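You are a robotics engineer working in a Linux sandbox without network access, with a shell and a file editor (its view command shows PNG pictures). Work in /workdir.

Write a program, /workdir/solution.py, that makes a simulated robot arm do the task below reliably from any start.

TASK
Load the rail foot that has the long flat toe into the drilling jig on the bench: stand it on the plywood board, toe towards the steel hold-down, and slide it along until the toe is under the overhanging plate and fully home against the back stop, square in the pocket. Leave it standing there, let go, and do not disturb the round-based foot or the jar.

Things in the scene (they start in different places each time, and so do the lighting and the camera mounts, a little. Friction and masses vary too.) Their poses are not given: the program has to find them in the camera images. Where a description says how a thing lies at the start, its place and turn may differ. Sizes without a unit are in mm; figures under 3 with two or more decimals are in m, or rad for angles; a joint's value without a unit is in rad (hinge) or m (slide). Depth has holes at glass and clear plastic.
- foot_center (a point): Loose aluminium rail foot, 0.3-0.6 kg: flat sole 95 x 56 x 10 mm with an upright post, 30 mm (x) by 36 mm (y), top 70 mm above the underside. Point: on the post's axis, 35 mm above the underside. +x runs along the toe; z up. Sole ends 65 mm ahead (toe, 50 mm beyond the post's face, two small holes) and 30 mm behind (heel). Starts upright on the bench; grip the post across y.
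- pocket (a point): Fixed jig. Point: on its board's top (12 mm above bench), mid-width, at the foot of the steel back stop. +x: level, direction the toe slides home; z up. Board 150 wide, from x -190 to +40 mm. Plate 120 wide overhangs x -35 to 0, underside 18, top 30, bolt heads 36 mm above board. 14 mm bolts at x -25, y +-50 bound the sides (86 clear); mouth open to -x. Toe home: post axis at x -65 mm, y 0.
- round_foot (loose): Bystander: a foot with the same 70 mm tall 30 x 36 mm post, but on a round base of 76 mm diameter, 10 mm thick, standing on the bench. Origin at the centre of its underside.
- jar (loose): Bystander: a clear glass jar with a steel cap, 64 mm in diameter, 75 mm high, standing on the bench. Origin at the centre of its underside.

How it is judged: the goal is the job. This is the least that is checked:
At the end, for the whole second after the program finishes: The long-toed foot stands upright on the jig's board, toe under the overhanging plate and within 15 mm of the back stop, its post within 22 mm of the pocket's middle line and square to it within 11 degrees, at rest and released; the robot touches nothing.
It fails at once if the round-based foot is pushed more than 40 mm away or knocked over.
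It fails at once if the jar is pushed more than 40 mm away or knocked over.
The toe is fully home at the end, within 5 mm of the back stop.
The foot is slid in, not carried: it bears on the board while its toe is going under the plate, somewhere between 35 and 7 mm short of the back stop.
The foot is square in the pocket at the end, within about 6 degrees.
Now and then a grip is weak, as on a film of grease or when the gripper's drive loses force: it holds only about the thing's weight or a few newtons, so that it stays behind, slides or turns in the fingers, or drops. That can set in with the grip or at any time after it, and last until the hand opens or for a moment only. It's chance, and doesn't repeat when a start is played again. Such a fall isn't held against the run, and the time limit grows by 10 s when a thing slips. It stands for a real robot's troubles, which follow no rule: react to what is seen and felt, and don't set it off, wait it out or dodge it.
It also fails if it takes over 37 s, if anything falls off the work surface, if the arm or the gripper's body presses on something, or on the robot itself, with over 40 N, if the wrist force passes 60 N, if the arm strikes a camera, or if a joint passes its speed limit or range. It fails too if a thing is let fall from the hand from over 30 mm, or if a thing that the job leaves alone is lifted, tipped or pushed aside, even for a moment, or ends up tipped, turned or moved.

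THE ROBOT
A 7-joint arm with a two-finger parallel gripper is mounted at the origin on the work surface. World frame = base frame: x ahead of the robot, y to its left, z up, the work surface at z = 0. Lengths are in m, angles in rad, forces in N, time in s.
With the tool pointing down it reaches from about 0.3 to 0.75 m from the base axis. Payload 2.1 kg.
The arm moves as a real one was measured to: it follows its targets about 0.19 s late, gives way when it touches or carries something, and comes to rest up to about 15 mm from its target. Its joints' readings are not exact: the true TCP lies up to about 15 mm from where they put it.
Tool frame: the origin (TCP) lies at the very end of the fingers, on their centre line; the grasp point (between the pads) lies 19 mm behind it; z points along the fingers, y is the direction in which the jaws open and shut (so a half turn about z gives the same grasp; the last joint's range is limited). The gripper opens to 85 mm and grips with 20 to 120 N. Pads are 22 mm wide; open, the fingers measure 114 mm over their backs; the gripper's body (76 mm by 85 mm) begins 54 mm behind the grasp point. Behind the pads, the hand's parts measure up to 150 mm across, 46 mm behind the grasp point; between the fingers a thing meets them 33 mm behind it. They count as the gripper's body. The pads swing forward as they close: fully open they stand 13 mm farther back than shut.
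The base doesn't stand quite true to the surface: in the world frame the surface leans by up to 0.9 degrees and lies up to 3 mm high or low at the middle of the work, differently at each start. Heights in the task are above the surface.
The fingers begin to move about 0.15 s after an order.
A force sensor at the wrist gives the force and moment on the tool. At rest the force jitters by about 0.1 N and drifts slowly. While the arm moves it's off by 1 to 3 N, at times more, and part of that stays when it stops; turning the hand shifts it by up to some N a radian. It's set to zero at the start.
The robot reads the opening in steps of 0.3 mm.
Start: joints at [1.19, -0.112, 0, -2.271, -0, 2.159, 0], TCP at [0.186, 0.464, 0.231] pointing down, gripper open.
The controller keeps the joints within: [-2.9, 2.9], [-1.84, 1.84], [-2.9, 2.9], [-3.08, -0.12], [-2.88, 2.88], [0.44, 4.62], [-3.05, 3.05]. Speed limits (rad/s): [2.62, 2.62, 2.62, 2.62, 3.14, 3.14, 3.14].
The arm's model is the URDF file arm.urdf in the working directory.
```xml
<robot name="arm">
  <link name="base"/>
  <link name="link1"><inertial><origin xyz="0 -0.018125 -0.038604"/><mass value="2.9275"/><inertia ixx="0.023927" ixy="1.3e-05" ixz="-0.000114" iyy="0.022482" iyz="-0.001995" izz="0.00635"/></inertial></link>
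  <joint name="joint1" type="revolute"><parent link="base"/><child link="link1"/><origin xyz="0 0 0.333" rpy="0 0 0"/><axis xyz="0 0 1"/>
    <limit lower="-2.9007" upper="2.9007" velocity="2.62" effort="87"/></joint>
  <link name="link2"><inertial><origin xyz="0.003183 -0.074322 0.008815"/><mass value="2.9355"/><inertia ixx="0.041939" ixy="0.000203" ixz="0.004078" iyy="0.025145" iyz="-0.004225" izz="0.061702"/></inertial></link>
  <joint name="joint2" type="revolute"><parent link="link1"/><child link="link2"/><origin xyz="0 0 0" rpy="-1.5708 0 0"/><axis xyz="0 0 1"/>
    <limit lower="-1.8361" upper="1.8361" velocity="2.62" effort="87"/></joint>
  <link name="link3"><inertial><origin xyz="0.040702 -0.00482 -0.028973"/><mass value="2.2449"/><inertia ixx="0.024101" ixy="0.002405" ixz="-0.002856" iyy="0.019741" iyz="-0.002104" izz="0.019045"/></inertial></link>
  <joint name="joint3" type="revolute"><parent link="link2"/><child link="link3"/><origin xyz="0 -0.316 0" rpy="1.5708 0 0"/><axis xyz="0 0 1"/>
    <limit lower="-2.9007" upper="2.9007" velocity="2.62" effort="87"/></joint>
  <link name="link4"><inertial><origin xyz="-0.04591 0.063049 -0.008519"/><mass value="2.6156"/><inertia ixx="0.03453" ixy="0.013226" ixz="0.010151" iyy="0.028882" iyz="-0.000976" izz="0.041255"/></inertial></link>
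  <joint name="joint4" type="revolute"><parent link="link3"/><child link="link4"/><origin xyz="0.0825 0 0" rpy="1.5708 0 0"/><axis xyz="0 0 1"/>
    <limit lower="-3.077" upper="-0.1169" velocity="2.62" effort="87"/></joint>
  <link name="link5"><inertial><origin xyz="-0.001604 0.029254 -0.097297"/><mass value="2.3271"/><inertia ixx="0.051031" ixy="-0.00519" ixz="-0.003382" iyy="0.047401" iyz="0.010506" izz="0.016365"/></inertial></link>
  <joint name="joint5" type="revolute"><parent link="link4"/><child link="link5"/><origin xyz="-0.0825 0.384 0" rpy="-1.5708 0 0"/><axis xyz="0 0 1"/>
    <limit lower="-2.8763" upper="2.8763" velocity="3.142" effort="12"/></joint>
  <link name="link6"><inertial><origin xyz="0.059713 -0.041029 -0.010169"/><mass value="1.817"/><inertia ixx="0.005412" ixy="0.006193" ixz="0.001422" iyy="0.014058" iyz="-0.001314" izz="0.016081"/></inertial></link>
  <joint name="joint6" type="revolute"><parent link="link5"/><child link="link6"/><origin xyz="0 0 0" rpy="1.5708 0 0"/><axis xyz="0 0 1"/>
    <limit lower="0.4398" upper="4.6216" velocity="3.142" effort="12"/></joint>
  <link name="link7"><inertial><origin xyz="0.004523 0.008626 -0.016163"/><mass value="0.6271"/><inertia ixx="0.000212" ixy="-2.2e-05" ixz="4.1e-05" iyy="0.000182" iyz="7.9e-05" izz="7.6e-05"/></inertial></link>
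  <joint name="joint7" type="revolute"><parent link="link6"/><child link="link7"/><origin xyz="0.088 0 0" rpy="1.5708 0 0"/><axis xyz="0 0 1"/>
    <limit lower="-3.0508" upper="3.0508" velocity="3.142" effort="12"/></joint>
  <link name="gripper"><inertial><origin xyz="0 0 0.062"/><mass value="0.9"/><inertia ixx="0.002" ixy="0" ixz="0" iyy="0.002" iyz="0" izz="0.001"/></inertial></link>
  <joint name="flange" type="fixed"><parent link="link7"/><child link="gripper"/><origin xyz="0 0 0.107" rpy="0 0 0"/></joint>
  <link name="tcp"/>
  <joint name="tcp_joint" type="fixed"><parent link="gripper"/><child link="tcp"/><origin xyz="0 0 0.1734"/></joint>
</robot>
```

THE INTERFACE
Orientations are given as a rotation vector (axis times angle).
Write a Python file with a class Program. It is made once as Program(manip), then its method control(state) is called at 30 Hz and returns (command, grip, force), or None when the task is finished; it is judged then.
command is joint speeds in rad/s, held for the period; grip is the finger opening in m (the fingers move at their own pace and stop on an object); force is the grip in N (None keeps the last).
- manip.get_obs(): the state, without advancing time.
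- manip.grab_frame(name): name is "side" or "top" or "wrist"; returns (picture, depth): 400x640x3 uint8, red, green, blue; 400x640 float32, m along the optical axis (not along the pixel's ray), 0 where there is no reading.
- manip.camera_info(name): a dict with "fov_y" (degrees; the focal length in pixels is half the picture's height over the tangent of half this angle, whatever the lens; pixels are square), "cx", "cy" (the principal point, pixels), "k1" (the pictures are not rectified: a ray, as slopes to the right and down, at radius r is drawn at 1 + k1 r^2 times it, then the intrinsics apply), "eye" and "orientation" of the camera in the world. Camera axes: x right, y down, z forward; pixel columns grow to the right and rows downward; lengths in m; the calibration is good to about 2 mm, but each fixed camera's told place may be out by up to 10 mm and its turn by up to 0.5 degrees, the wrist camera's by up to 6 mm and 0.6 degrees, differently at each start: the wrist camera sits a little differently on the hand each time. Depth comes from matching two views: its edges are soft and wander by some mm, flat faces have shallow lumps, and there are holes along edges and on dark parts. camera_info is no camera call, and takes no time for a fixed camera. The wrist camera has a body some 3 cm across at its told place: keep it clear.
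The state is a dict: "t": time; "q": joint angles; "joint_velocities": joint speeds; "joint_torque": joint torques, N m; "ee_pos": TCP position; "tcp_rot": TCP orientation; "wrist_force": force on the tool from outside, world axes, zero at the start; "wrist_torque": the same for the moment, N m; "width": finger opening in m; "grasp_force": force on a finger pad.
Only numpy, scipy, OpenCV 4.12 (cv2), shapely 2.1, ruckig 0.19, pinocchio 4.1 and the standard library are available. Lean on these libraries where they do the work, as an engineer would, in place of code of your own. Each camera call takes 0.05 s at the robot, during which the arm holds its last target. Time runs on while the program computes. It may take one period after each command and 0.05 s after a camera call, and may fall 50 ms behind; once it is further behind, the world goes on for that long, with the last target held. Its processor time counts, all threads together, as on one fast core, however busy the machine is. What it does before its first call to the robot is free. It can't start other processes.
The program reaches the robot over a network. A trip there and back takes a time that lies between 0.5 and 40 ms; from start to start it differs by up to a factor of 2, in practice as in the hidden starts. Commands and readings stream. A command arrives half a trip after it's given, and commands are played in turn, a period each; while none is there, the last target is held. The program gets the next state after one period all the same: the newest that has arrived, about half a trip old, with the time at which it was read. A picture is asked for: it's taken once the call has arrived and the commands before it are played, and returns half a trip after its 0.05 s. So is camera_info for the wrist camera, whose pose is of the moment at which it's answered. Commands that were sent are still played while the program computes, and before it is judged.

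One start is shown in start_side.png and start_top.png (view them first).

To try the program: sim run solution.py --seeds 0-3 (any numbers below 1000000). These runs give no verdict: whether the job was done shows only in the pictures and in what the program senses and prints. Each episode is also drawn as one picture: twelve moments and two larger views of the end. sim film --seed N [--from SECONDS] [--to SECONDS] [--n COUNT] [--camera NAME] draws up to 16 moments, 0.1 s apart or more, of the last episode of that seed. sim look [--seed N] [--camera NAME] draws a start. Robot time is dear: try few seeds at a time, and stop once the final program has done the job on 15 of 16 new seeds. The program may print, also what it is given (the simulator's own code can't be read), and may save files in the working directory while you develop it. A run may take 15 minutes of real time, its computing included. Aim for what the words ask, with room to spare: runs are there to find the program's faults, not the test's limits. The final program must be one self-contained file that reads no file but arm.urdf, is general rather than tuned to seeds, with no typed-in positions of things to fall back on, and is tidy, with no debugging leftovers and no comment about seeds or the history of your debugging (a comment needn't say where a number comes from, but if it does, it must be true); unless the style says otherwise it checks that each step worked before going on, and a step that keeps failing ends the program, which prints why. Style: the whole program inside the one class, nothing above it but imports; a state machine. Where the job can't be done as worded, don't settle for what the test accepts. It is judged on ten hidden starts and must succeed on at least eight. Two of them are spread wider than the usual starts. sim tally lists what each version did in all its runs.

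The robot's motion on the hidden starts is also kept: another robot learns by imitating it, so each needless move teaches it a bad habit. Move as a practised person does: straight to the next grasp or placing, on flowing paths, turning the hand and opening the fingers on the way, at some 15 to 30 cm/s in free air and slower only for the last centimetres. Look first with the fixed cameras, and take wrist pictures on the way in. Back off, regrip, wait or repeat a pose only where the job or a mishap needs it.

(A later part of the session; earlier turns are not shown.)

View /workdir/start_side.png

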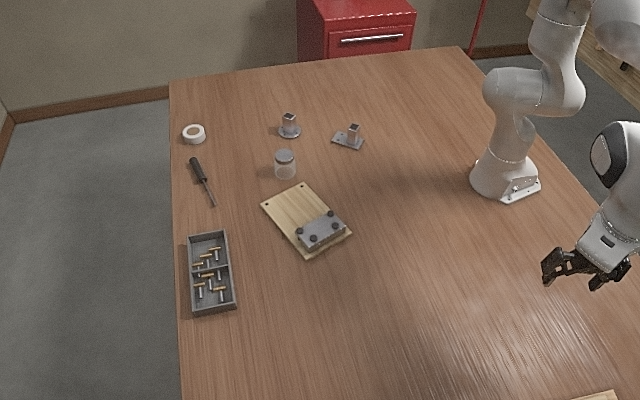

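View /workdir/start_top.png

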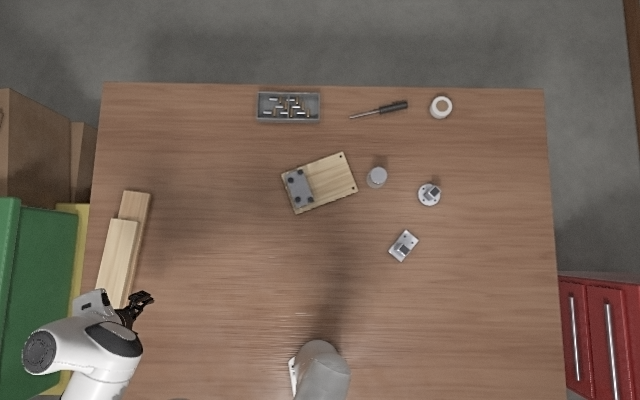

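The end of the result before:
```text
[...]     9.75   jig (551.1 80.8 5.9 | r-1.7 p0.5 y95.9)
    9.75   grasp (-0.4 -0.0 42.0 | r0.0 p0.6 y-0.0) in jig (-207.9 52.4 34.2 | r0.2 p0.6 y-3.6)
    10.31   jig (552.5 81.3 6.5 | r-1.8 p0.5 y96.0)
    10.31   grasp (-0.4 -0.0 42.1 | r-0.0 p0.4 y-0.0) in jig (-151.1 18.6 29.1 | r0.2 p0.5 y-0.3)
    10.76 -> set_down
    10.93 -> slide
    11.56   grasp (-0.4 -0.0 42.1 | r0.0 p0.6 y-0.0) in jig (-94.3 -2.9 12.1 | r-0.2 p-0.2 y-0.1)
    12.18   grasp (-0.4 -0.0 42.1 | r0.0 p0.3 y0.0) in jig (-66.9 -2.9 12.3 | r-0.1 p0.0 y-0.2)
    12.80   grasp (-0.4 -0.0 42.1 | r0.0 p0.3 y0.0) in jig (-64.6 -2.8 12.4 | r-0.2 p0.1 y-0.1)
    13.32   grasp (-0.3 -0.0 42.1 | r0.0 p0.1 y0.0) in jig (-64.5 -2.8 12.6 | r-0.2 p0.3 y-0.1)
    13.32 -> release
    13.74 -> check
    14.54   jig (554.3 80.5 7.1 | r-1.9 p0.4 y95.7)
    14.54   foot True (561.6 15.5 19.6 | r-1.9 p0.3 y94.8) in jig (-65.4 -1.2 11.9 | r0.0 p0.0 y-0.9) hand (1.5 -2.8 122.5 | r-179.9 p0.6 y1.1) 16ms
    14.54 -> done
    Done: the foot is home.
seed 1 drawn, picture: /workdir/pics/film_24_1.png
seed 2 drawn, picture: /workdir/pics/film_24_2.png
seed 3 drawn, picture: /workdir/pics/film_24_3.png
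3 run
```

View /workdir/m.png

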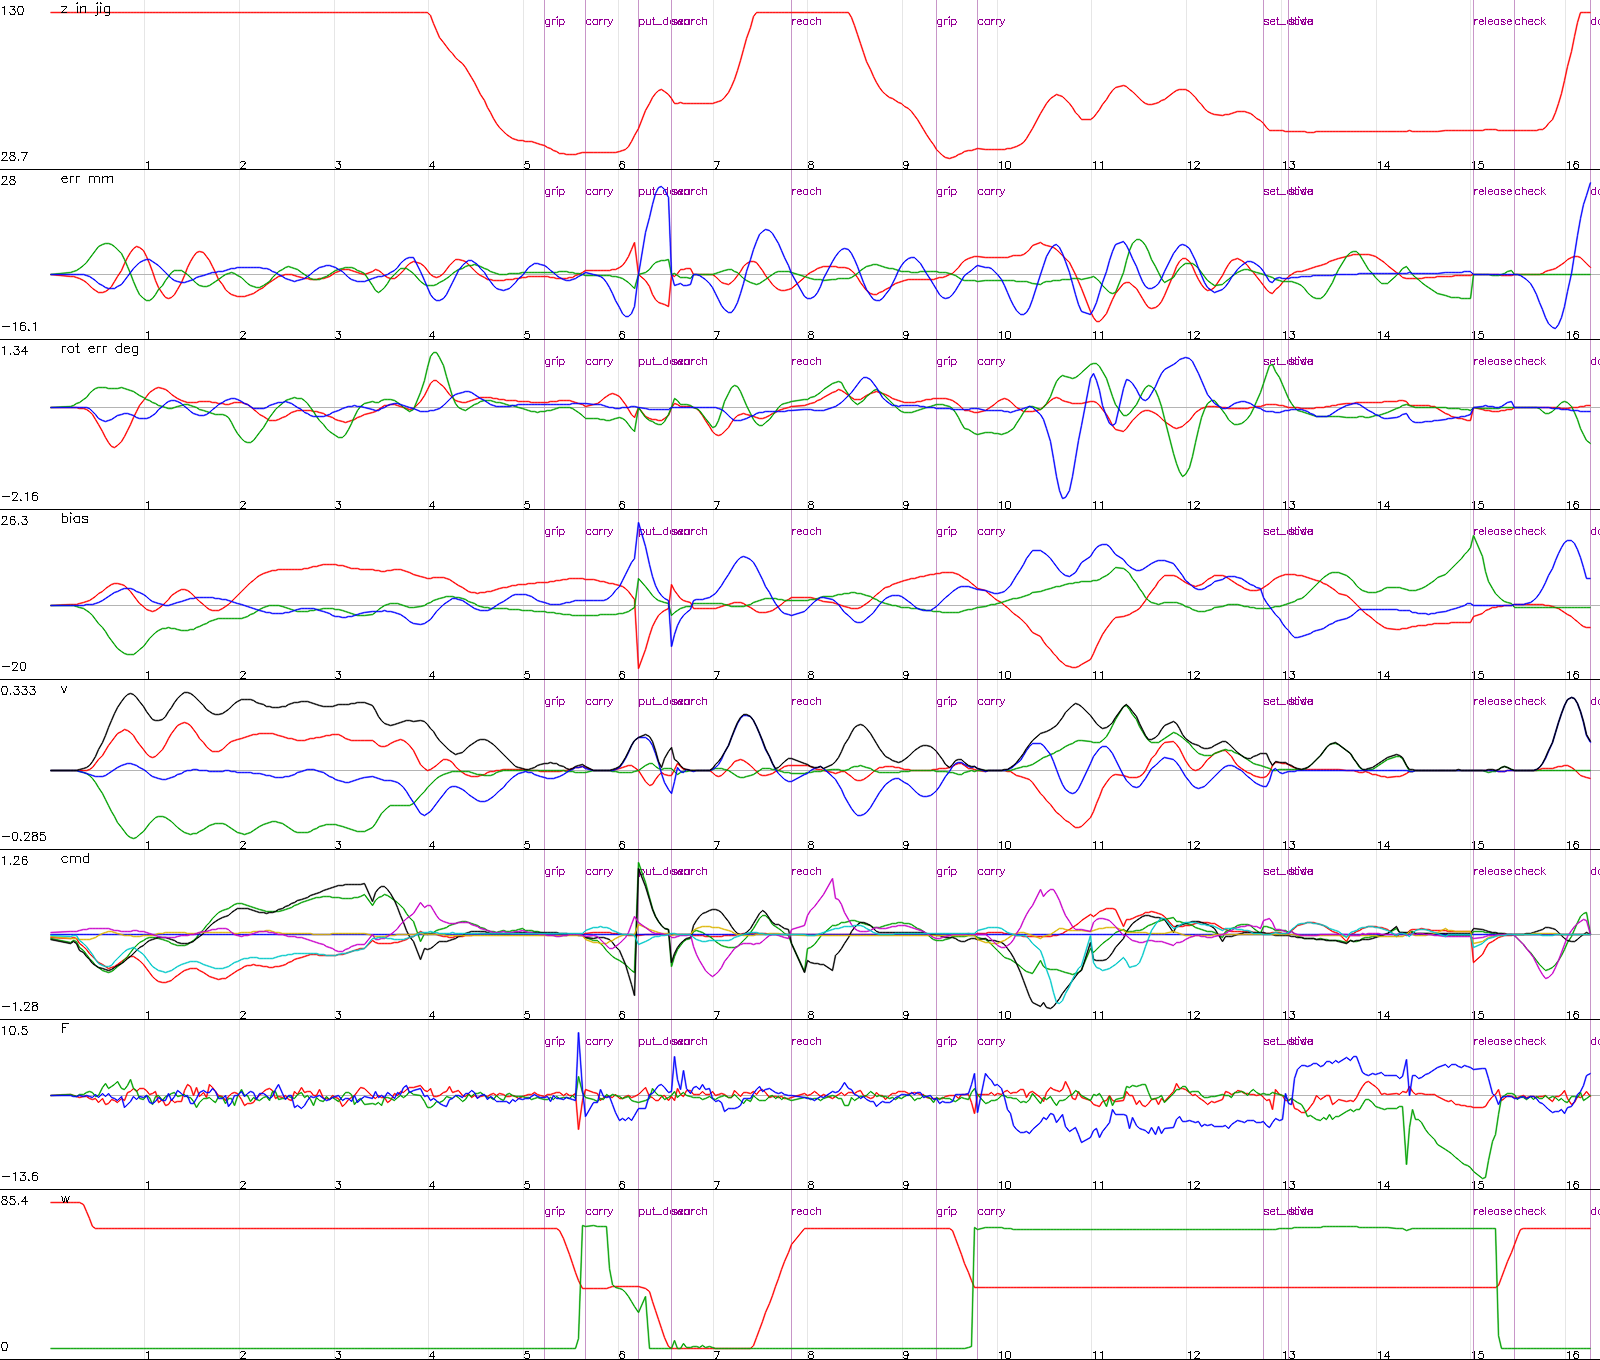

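```bash
cd /workdir; python an.py 550_80; python cl.py 550_80@6.69 514_294@6.4 514_294@6.98
```

View /workdir/m.png

View /workdir/m2.png

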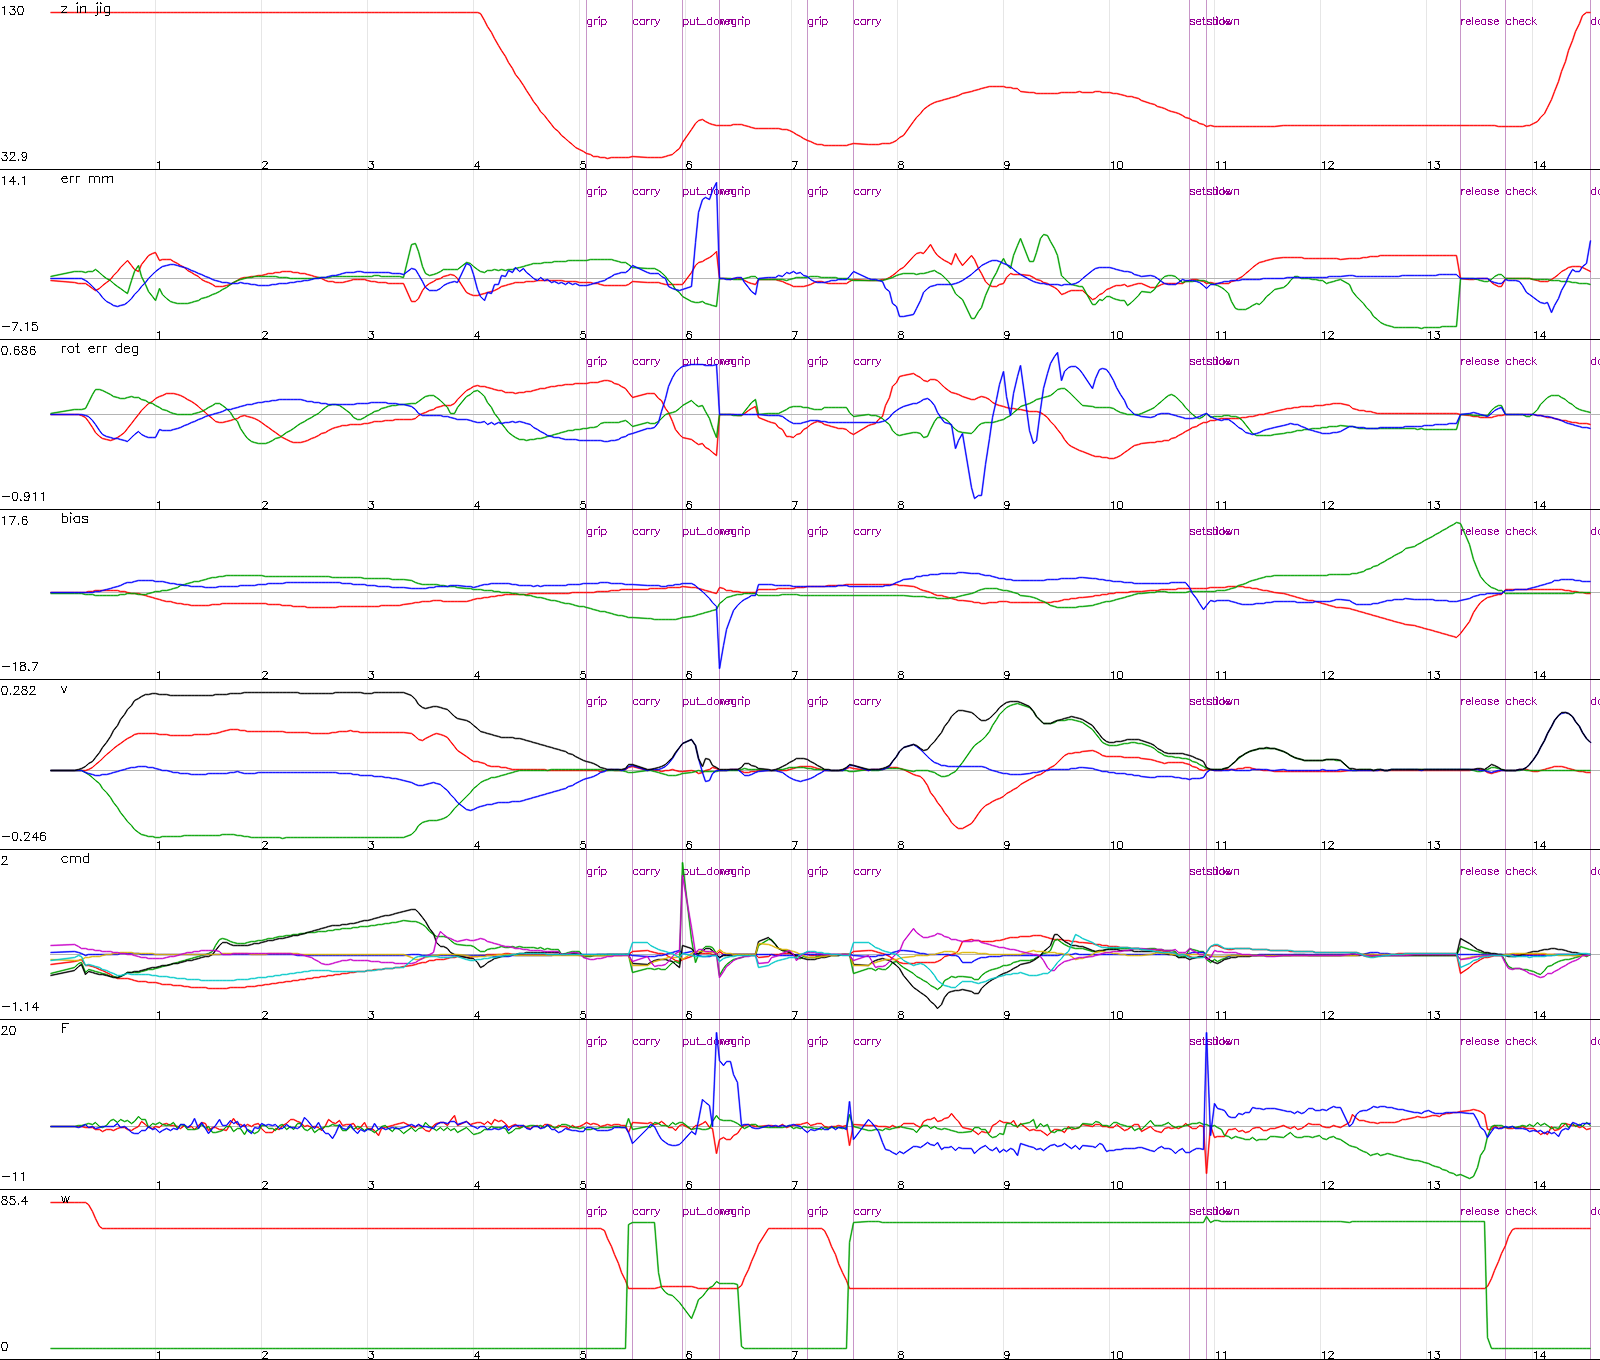

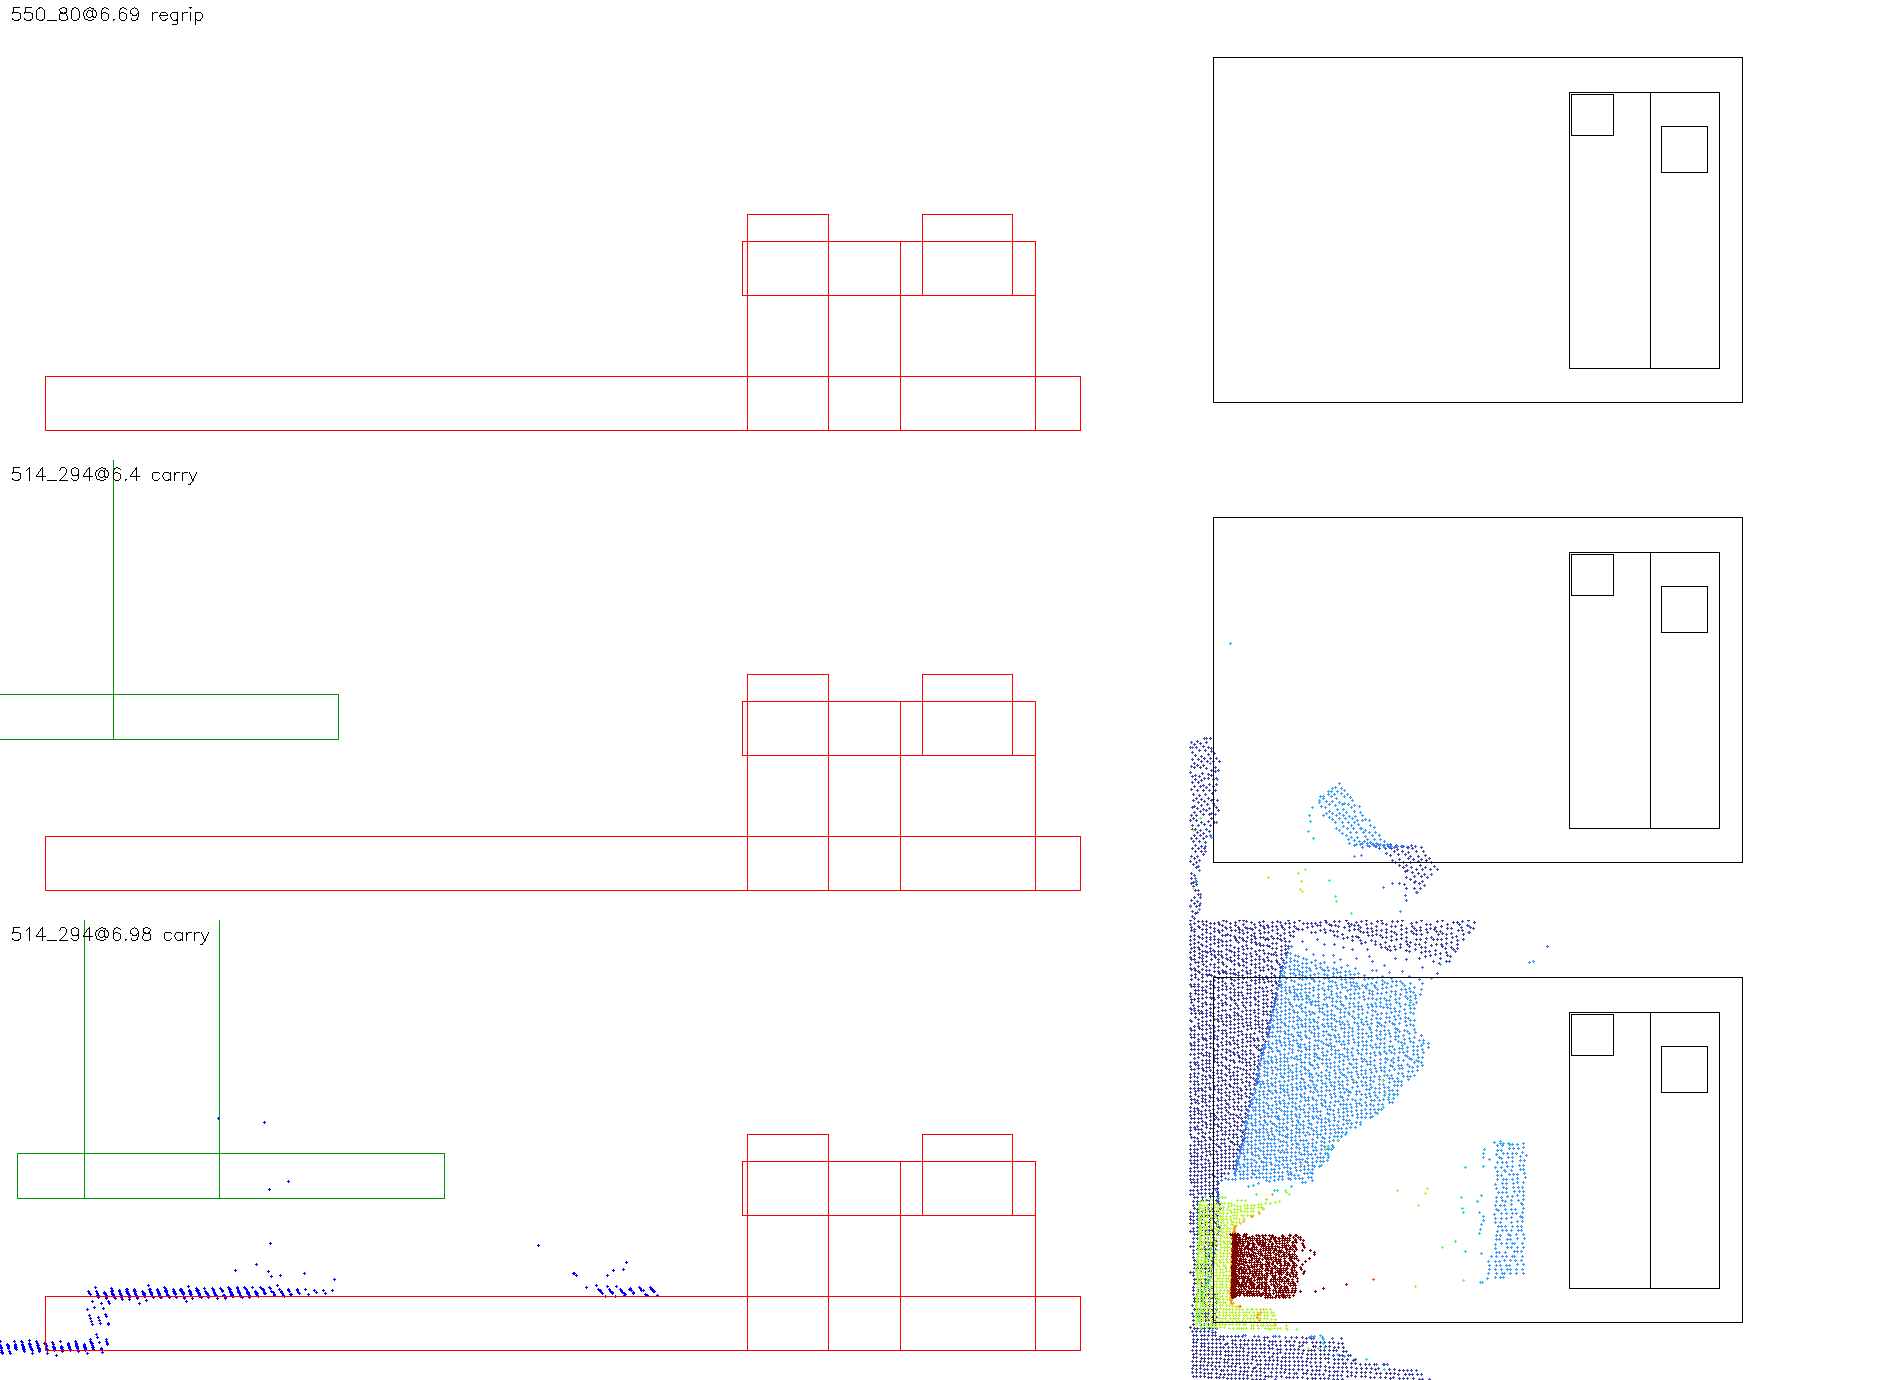

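```bash
cd /workdir; python - <<'E'
s=open('solution.py').read()
def rep(a,b):
    global s
    assert s.count(a)==1,(s.count(a),a)
    s=s.replace(a,b)
def between(a,b,new):
    global s
    i=s.index(a); j=s.index(b); s=s[:i]+new+s[j:]
between("    def slide(self)","    def release(self)",'''    def slide(self):
        """Push the foot along the board until the back stop is felt."""
        self.mode = "bearing"
        forward = self.jig.rotation[:, 0]
        idle, drag = self.force(10) @ forward, 0.0
        start, beyond = self.ref.translation, self.in_jig(self.HOME_X + 0.025) * self.grasp
        end = start + ((beyond.translation - start) @ forward) * forward
        path = self.timed(*self.curve([start, end]), speed=0.07, arrival=0.005)
        blocked, last_picture = False, self.obs["t"]
        for _ in itertools.chain(self.follow(path, lambda: beyond), range(15)):
            if not self.holding():
                return self.mishap("the fingers came off the post", "search")
            self.foot = self.hand * self.grasp.inverse()
            x, _, z = self.jig.actInv(self.foot.translation)
            if z < self.BOARD_TOP - 0.007:
                return self.mishap("the fingers slid down the post", "regrip")
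            push = idle - np.max(np.array(self.forces[-3:]) @ forward)
            if x < self.HOME_X - 0.007:
                drag += 0.2 * (push - drag)
                blocked = push > self.JAM_FORCE
            else:
                blocked = push > max(drag, self.STOP_FORCE) + self.STOP_FORCE
            if blocked or x > self.HOME_X + 0.007:
                break
            if self.obs["t"] - last_picture > (0.15 if self.grip_weak() else 0.7):
                last_picture = self.obs["t"]
                if self.slipped(*self.wrist_view()):
                    break
            yield
        slipped = self.slipped(*self.wrist_view())
        if self.is_home(0.006 if blocked else 0.0015):
            return "release"
        if slipped:
            return self.mishap("the foot stayed behind in the fingers", "regrip")
        return self.mishap("the foot did not get home", "back_off")

''')
rep("    STOP_FORCE = 12.0\n","    STOP_FORCE = 4.0       # over the board's drag\n    JAM_FORCE = 16.0\n")
rep("height < self.BOARD_TOP + 0.004","height < self.BOARD_TOP + 0.008")
rep('''                    self.sight_jig(points, closely=left < 0.15)
''','''                    self.sight_jig(points)
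''')
rep('''            self.sight_jig(points, closely=True)
''','''            self.sight_jig(points)
''')
rep("self.sight_jig(self.wrist_view()[1], closely=True)","self.sight_jig(self.wrist_view()[1])")
rep("        for left in self.follow(path, lambda: self.in_jig(self.SET_DOWN_X)","        for _ in self.follow(path, lambda: self.in_jig(self.SET_DOWN_X)")
between("    def sight_jig(self","        if not self.anchored:",'''    def level(self, points):
        """Update the height and lean of the bench from a wrist picture."""
        self.jig = self.fit(self.JIG, self.jig, self.thin(points, 400), self.LEVEL_AXES)

    def sight_jig(self, points):
        """Update the jig's pose from a wrist picture, as far as it shows enough of it."""
        points = points[self.distance(self.FOOT, self.local(self.foot, points)) > 0.008]
        seen = self.local(self.jig, points)
        if np.sum(self.over_board(seen)) > 0.12 * len(points):
            jig = self.fit(self.JIG, self.jig, self.thin(points[self.over_board(seen, 0.04)], 2500), self.ALL_AXES)
            change = self.between(self.jig, jig)
            if np.linalg.norm(change[:3]) < 0.025 and np.linalg.norm(change[3:]) < 0.07:
                self.jig = jig
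                return
        self.level(points)

    def sight_foot(self, points):
        """Update the standing foot's pose from a wrist picture; False if it is not there."""
        expected = self.jig.actInv(self.foot)
        self.level(points)
        seen = self.near(self.local(self.jig, points), expected.translation, 0.055)
        head = seen[(seen[:, 2] > 0.06) & (seen[:, 2] < 0.095)]
        if len(head) < 20:
            return False
        place = np.append(np.median(head[:, :2], axis=0), np.percentile(head[:, 2], 75) - self.POST_TOP)
        guess = self.jig * self.pose(place, self.yaw(expected))
        points = self.foreground(self.near(points, guess.translation, 0.1), guess)
        foot = self.fit(self.FOOT, guess, points, self.ALL_AXES)
        if not self.explains(foot, points):
            return False
        on_jig = self.jig.actInv(foot)
        if on_jig.rotation[2, 2] > np.cos(0.07):   # upright, to within what the fit can tell
            foot = self.jig * self.pose(on_jig.act(0.045 * self.UP) - 0.045 * self.UP, self.yaw(on_jig))
''')
rep("""((self.jig.actInv(foot.translation) - self.jig.actInv(guess.translation)) * [1, 1, 0])""","""((self.jig.actInv(foot.translation) - expected.translation) * [1, 1, 0])""")
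rep('''        guess = hand * self.grasp.inverse()
        points = self.foreground(points[np.abs(self.local(hand, points)[:, 1]) < 0.013], guess)
''','''        guess = hand * self.grasp.inverse()
        x, y, z = self.local(guess, points).T
        between_pads = np.abs(y) < 0.013
        post = z[between_pads & (np.abs(x) < 0.028) & (z < 0.1)]
        if len(post) < 50:
            return None
        guess = guess * self.pose((np.percentile(post, 95) - self.POST_TOP) * self.UP)
        points = self.foreground(points[between_pads], guess)
''')
rep('''        over_board = self.distance(self.JIG[1:2], below[None])[0] < 0.02
        start = np.append(self.ref.translation[:2], min(self.ref.translation[2], self.hand.translation[2]))
        end = self.jig.act(below + (self.GRASP_HEIGHT + self.BOARD_TOP * over_board) * self.UP)
        path = self.timed(*self.curve([start, end]), speed=0.1, arrival=0.04)
        self.load = 0.0
''','''        end = self.jig.act(below + (self.GRASP_HEIGHT + self.BOARD_TOP * self.over_board(below, 0.02)) * self.UP)
        self.ref = self.pose(min(0.0, self.hand.translation[2] - self.ref.translation[2]) * self.UP) * self.ref
        self.q_ref, self.load = self.joints_for(self.ref), 0.0
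        path = self.timed(*self.curve([self.ref.translation, end]), speed=0.1, arrival=0.04)
''')
rep("seen = seen[self.distance(self.JIG[1:2], seen * [1, 1, 0]) < 0]","seen = seen[self.over_board(seen)]")
rep("self.distance(self.JIG[1:2], base[None] * [1, 1, 0])[0] < 0","self.over_board(base)")
rep('''    @classmethod
    def on_bench''','''    @classmethod
    def over_board(cls, points, margin=0.0):
        """Which points, in the jig's frame, lie within the board's outline."""
        x0, x1, _, y1 = cls.JIG[1, :4] + [-margin, margin, -margin, margin]
        return (points[..., 0] > x0) & (points[..., 0] < x1) & (np.abs(points[..., 1]) < y1)

    @classmethod
    def on_bench''')
rep("""        post = shapely.Point(self.foot.translation[:2])
        return any(""","""        post = shapely.Point(self.ref.translation[:2])
        return any(""")
rep("""            return np.append(self.distance(boxes, self.local(moved(steps), points)), 0.3 * steps)
""","""            return self.distance(boxes, self.local(moved(steps), points))
""")
rep("""            steps = least_squares(lambda s: weights * residuals(s), steps, x_scale=0.02, max_nfev=3).x
""","""            steps = least_squares(lambda s: np.append(weights * residuals(s), reluctance * s),
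                                  steps, x_scale=0.02, max_nfev=3).x
""")
rep("def fit(self, boxes, pose, points, axes):","def fit(self, boxes, pose, points, axes, reluctance=0.3):")
rep("""jig = self.fit(self.JIG, self.jig, self.thin(points[self.over_board(seen, 0.04)], 2500), self.ALL_AXES)
""","""about = self.thin(points[self.over_board(seen, 0.04)], 2500)
            jig = self.fit(self.JIG, self.jig, about, self.ALL_AXES, reluctance=1.0)
""")
open('solution.py','w').write(s)
h=open('harness.txt').read()
h=h.replace("""    def sight_jig(s,p,closely):
        super().sight_jig(p,closely)
        if closely: s.say('  jig',s.f(s.jig))""","""    def sight_jig(s,p):
        a=s.jig; super().sight_jig(p); s.say('  jig',s.f(s.jig),'d',s.f(a.actInv(s.jig)))""")
open('harness.txt','w').write(h)
E
cat > replay.py <<'E'
import os; os.environ['OPENBLAS_NUM_THREADS']='1'
import pickle,sys,numpy as np,pinocchio as pin,glob,time
from solution import Program
f=lambda T:'(%.1f %.1f %.1f | r%.1f p%.1f y%.1f)'%(*T.translation*1000,*np.degrees(pin.rpy.matrixToRpy(T.rotation)))
rng=np.random.default_rng(0)
for fn in sorted(glob.glob('data/r*.pkl')):
  log,pics=pickle.load(open(fn,'rb')); last=pin.SE3(pics[-1][5]); print(fn)
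  for t,st,hand,pts,foot,jig,grasp in pics:
    pts=pts.astype(float)
    def mk():
      p=Program(None); p.foot,p.jig,p.grasp=map(pin.SE3,(foot,jig,grasp)); p.anchored=True; return p
    p=mk()
    if st=='check':
      p.sight_jig(pts); r=p.sight_foot(pts); print('  check',r,f(p.jig.actInv(p.foot)))
    elif st in('reach','regrip'):
      r=p.sight_foot(pts); base=p.foot; errs=[]
      for _ in range(12):
        q=mk(); a=rng.uniform(0,7); d=np.array([.03*np.cos(a),.03*np.sin(a),0]); dz=rng.uniform(-.018,.018)*(st=='reach')
        q.foot=q.pose(base.translation+d+[0,0,dz],q.yaw(base)+rng.uniform(-.15,.15)); q.jig=q.pose(d*(st=='reach')+[0,0,dz])*p.jig
        ok=q.sight_foot(pts); e=q.between(base,q.foot); errs.append((np.linalg.norm(e[:3])*1000,np.linalg.norm(e[3:])*57) if ok else (99,99))
      print('  ',st,r,f(p.jig.actInv(p.foot)),np.max(errs,0).round(1),np.median(errs,0).round(1))
    elif st=='carry':
      a=p.jig; t0=time.time(); p.sight_jig(pts); errs=[]; g=p.sight_grasp(pin.SE3(hand),pts); t0=time.time()-t0
      for _ in range(8):
        q=mk(); q.grasp=pin.exp6(np.array([rng.uniform(-.006,.006),0,rng.uniform(-.025,.008),0,rng.uniform(-.2,.2),0]))*g; r=q.sight_grasp(pin.SE3(hand),pts)
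        errs.append(99 if r is None else np.linalg.norm(q.between(g,r)[:3])*1000)
      print('   carry %.1f'%t,f(last.actInv(a)),'->',f(last.actInv(p.jig)),'%.0fms'%(t0*1000),np.round(max(errs),1))
E
rm data/r515_295.pkl; python replay.py
```

```text
data/r514_294.pkl
   reach True (-252.2 -306.9 0.0 | r-0.0 p0.0 y89.2) [0.2 1.1] [0.1 0.6]
   reach True (-245.6 -301.4 0.1 | r0.0 p0.0 y89.1) [0.1 0.3] [0.  0.1]
   carry 5.3 (-8.0 -7.2 -6.9 | r-0.6 p0.9 y-0.2) -> (-8.0 -7.2 -6.6 | r-0.5 p0.8 y-0.2) 17ms 0.0
   carry 5.8 (-8.0 -7.2 -6.6 | r-0.5 p0.8 y-0.2) -> (-7.9 -7.2 -4.9 | r-0.4 p0.7 y-0.2) 18ms 0.1
   carry 6.4 (-7.9 -7.2 -4.9 | r-0.4 p0.7 y-0.2) -> (-7.9 -7.2 -2.5 | r-0.2 p0.5 y-0.2) 16ms 0.0
   carry 7.0 (-18.1 26.7 -2.2 | r-0.1 p0.4 y13.1) -> (-18.1 26.7 -0.9 | r-0.0 p0.2 y13.1) 15ms 0.0
   carry 7.6 (-1.9 -2.1 -0.8 | r-0.0 p0.2 y-0.4) -> (0.0 -1.3 -0.0 | r0.0 p-0.0 y-0.4) 38ms 0.0
  check True (-66.3 1.3 12.2 | r0.0 p0.0 y-1.9)
data/r547_282.pkl
   reach True (-218.6 239.3 0.0 | r-0.0 p-0.0 y136.6) [0.1 0.6] [0.  0.4]
   reach True (-196.7 250.3 0.3 | r-0.0 p-0.0 y136.1) [0.1 0.4] [0.  0.2]
   carry 4.8 (5.3 -5.4 -0.2 | r-0.1 p-0.3 y-1.9) -> (5.3 -5.4 0.3 | r-0.1 p-0.4 y-1.9) 15ms 2.2
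   carry 5.3 (5.3 -5.4 0.3 | r-0.1 p-0.4 y-1.9) -> (5.3 -5.4 -0.0 | r-0.1 p-0.2 y-1.9) 15ms 2.3
   carry 5.8 (5.3 -5.4 -0.0 | r-0.1 p-0.2 y-1.9) -> (5.3 -5.4 -0.7 | r-0.0 p-0.1 y-1.9) 16ms 2.0
   carry 6.4 (6.7 1.5 -0.7 | r0.0 p-0.1 y-0.1) -> (5.7 1.3 -0.7 | r0.1 p-0.0 y-0.2) 37ms 2.0
   carry 6.9 (4.8 1.4 -0.7 | r0.1 p-0.0 y-0.1) -> (4.2 0.7 -0.5 | r0.1 p-0.0 y0.0) 36ms 2.1
   carry 7.4 (4.0 1.5 -0.4 | r0.2 p-0.0 y-0.0) -> (3.1 1.8 0.1 | r0.1 p-0.1 y0.1) 37ms 2.0
  check True (-65.1 2.7 12.2 | r0.0 p0.0 y-0.4)
   reach True (-65.3 2.2 12.1 | r0.0 p-0.0 y0.1) [99 99] [99. 99.]
   reach True (-65.4 3.2 12.1 | r0.0 p-0.0 y0.2) [99 99] [99. 99.]
   reach True (-65.1 2.5 12.2 | r0.0 p0.0 y-0.1) [99 99] [99. 99.]
   reach True (-65.4 3.6 12.1 | r0.0 p0.0 y-0.0) [99 99] [99. 99.]
   reach True (-65.1 2.9 12.1 | r0.0 p0.0 y-0.1) [99 99] [99. 99.]
   reach True (-65.3 2.8 12.2 | r0.0 p0.0 y-0.9) [99 99] [99. 99.]
  check True (-65.6 -0.2 12.1 | r0.0 p0.0 y-0.6)
   reach True (-64.1 -0.2 12.2 | r0.0 p0.0 y-0.2) [99 99] [99. 99.]
   reach True (-64.7 -0.9 12.1 | r0.0 p0.0 y-2.7) [99 99] [99. 99.]
  check True (-64.8 -2.9 12.2 | r0.0 p0.0 y-0.5)
data/r548_281.pkl
   reach True (-217.8 239.9 0.2 | r0.0 p0.0 y135.9) [0.1 0.7] [0.  0.4]
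   reach True (-195.4 249.2 0.2 | r-0.0 p-0.0 y135.6) [0.2 0.9] [0.1 0.4]
   carry 4.7 (1.0 -5.2 -0.4 | r-0.1 p-0.2 y-1.8) -> (1.0 -5.2 0.5 | r-0.2 p-0.3 y-1.8) 14ms 2.1
   carry 5.3 (1.0 -5.2 0.5 | r-0.2 p-0.3 y-1.8) -> (1.0 -5.2 -0.3 | r-0.2 p-0.2 y-1.8) 14ms 2.2
   carry 5.8 (1.0 -5.2 -0.3 | r-0.2 p-0.2 y-1.8) -> (1.0 -5.2 -0.7 | r-0.2 p-0.0 y-1.8) 16ms 2.3
   carry 6.4 (3.9 0.9 -1.0 | r-0.1 p0.0 y-0.2) -> (2.6 1.1 -1.0 | r0.0 p0.1 y0.1) 32ms 2.1
   carry 7.0 (2.3 1.1 -1.0 | r0.0 p0.0 y0.2) -> (0.8 0.2 -0.5 | r0.0 p-0.0 y-0.3) 36ms 2.1
   carry 7.6 (0.8 0.8 -0.6 | r0.0 p0.0 y-0.0) -> (0.0 0.2 -0.1 | r-0.0 p0.0 y-0.1) 34ms 2.1
  check True (-65.6 1.1 12.2 | r0.0 p0.0 y-0.5)
data/r549_80.pkl
   reach True (-408.2 -48.6 -0.0 | r0.0 p0.0 y-48.0) [0.  0.7] [0.  0.1]
   reach True (-410.7 -39.9 -0.0 | r0.0 p0.0 y-48.1) [0.2 0.5] [0.1 0.2]
   carry 6.2 (0.6 -2.7 -5.8 | r0.4 p0.7 y-0.6) -> (0.6 -2.7 -5.8 | r0.4 p0.6 y-0.6) 15ms 0.1
   reach True (-413.4 -43.3 -0.1 | r0.0 p0.0 y-48.9) [0.2 0.5] [0.1 0.3]
   reach True (-414.0 -43.9 -0.1 | r0.0 p0.0 y-49.7) [0.2 1.1] [0.1 0.3]
   carry 10.4 (0.6 -2.7 -6.6 | r0.5 p0.7 y-0.6) -> (0.6 -2.7 -6.2 | r0.4 p0.7 y-0.6) 15ms 0.1
   carry 10.9 (0.6 -2.7 -6.2 | r0.4 p0.7 y-0.6) -> (0.6 -2.8 -3.6 | r0.3 p0.4 y-0.6) 14ms 0.1
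   carry 11.2 (0.6 -2.8 -3.6 | r0.3 p0.4 y-0.6) -> (0.6 -2.8 -2.4 | r0.3 p0.2 y-0.6) 14ms 0.0
   carry 11.8 (0.6 -2.8 -2.4 | r0.3 p0.2 y-0.6) -> (0.6 -2.8 0.2 | r0.0 p0.0 y-0.6) 14ms 0.0
   carry 12.3 (1.2 0.3 -0.0 | r0.0 p0.1 y0.5) -> (-0.0 -0.3 0.1 | r0.0 p-0.0 y0.0) 39ms 0.0
  check True (-66.5 2.3 11.8 | r0.0 p0.0 y-0.3)
data/r550_80.pkl
   reach True (-408.1 -48.7 -0.1 | r0.0 p0.0 y-49.2) [0.  0.3] [0.  0.1]
   reach True (-410.5 -39.1 -0.1 | r0.0 p0.0 y-47.7) [0.1 0.4] [0.  0.1]
   carry 6.0 (0.3 -4.0 -6.0 | r0.4 p0.7 y-0.8) -> (0.3 -4.0 -6.4 | r0.4 p0.7 y-0.8) 15ms 0.0
   regrip True (-412.4 -39.5 -0.1 | r0.0 p0.0 y-46.7) [1.  0.5] [0.5 0.2]
   carry 8.1 (0.3 -4.0 -6.3 | r0.4 p0.7 y-0.8) -> (0.3 -4.0 -5.8 | r0.4 p0.7 y-0.8) 15ms 0.0
   carry 8.6 (0.3 -4.0 -5.8 | r0.4 p0.7 y-0.8) -> (0.3 -4.0 -5.9 | r0.4 p0.6 y-0.8) 15ms 0.0
   carry 9.2 (0.3 -4.0 -5.9 | r0.4 p0.6 y-0.8) -> (0.4 -4.1 -2.6 | r0.2 p0.3 y-0.8) 15ms 0.0
   carry 9.8 (0.4 -4.1 -2.6 | r0.2 p0.3 y-0.8) -> (0.4 -4.1 -0.3 | r0.1 p0.0 y-0.8) 15ms 0.1
   carry 10.3 (-0.3 1.5 -0.5 | r0.1 p0.1 y-0.1) -> (-0.1 -0.1 -0.1 | r0.0 p0.0 y0.0) 35ms 0.0
  check True (-65.7 -1.1 11.8 | r0.0 p0.0 y-1.5)
```

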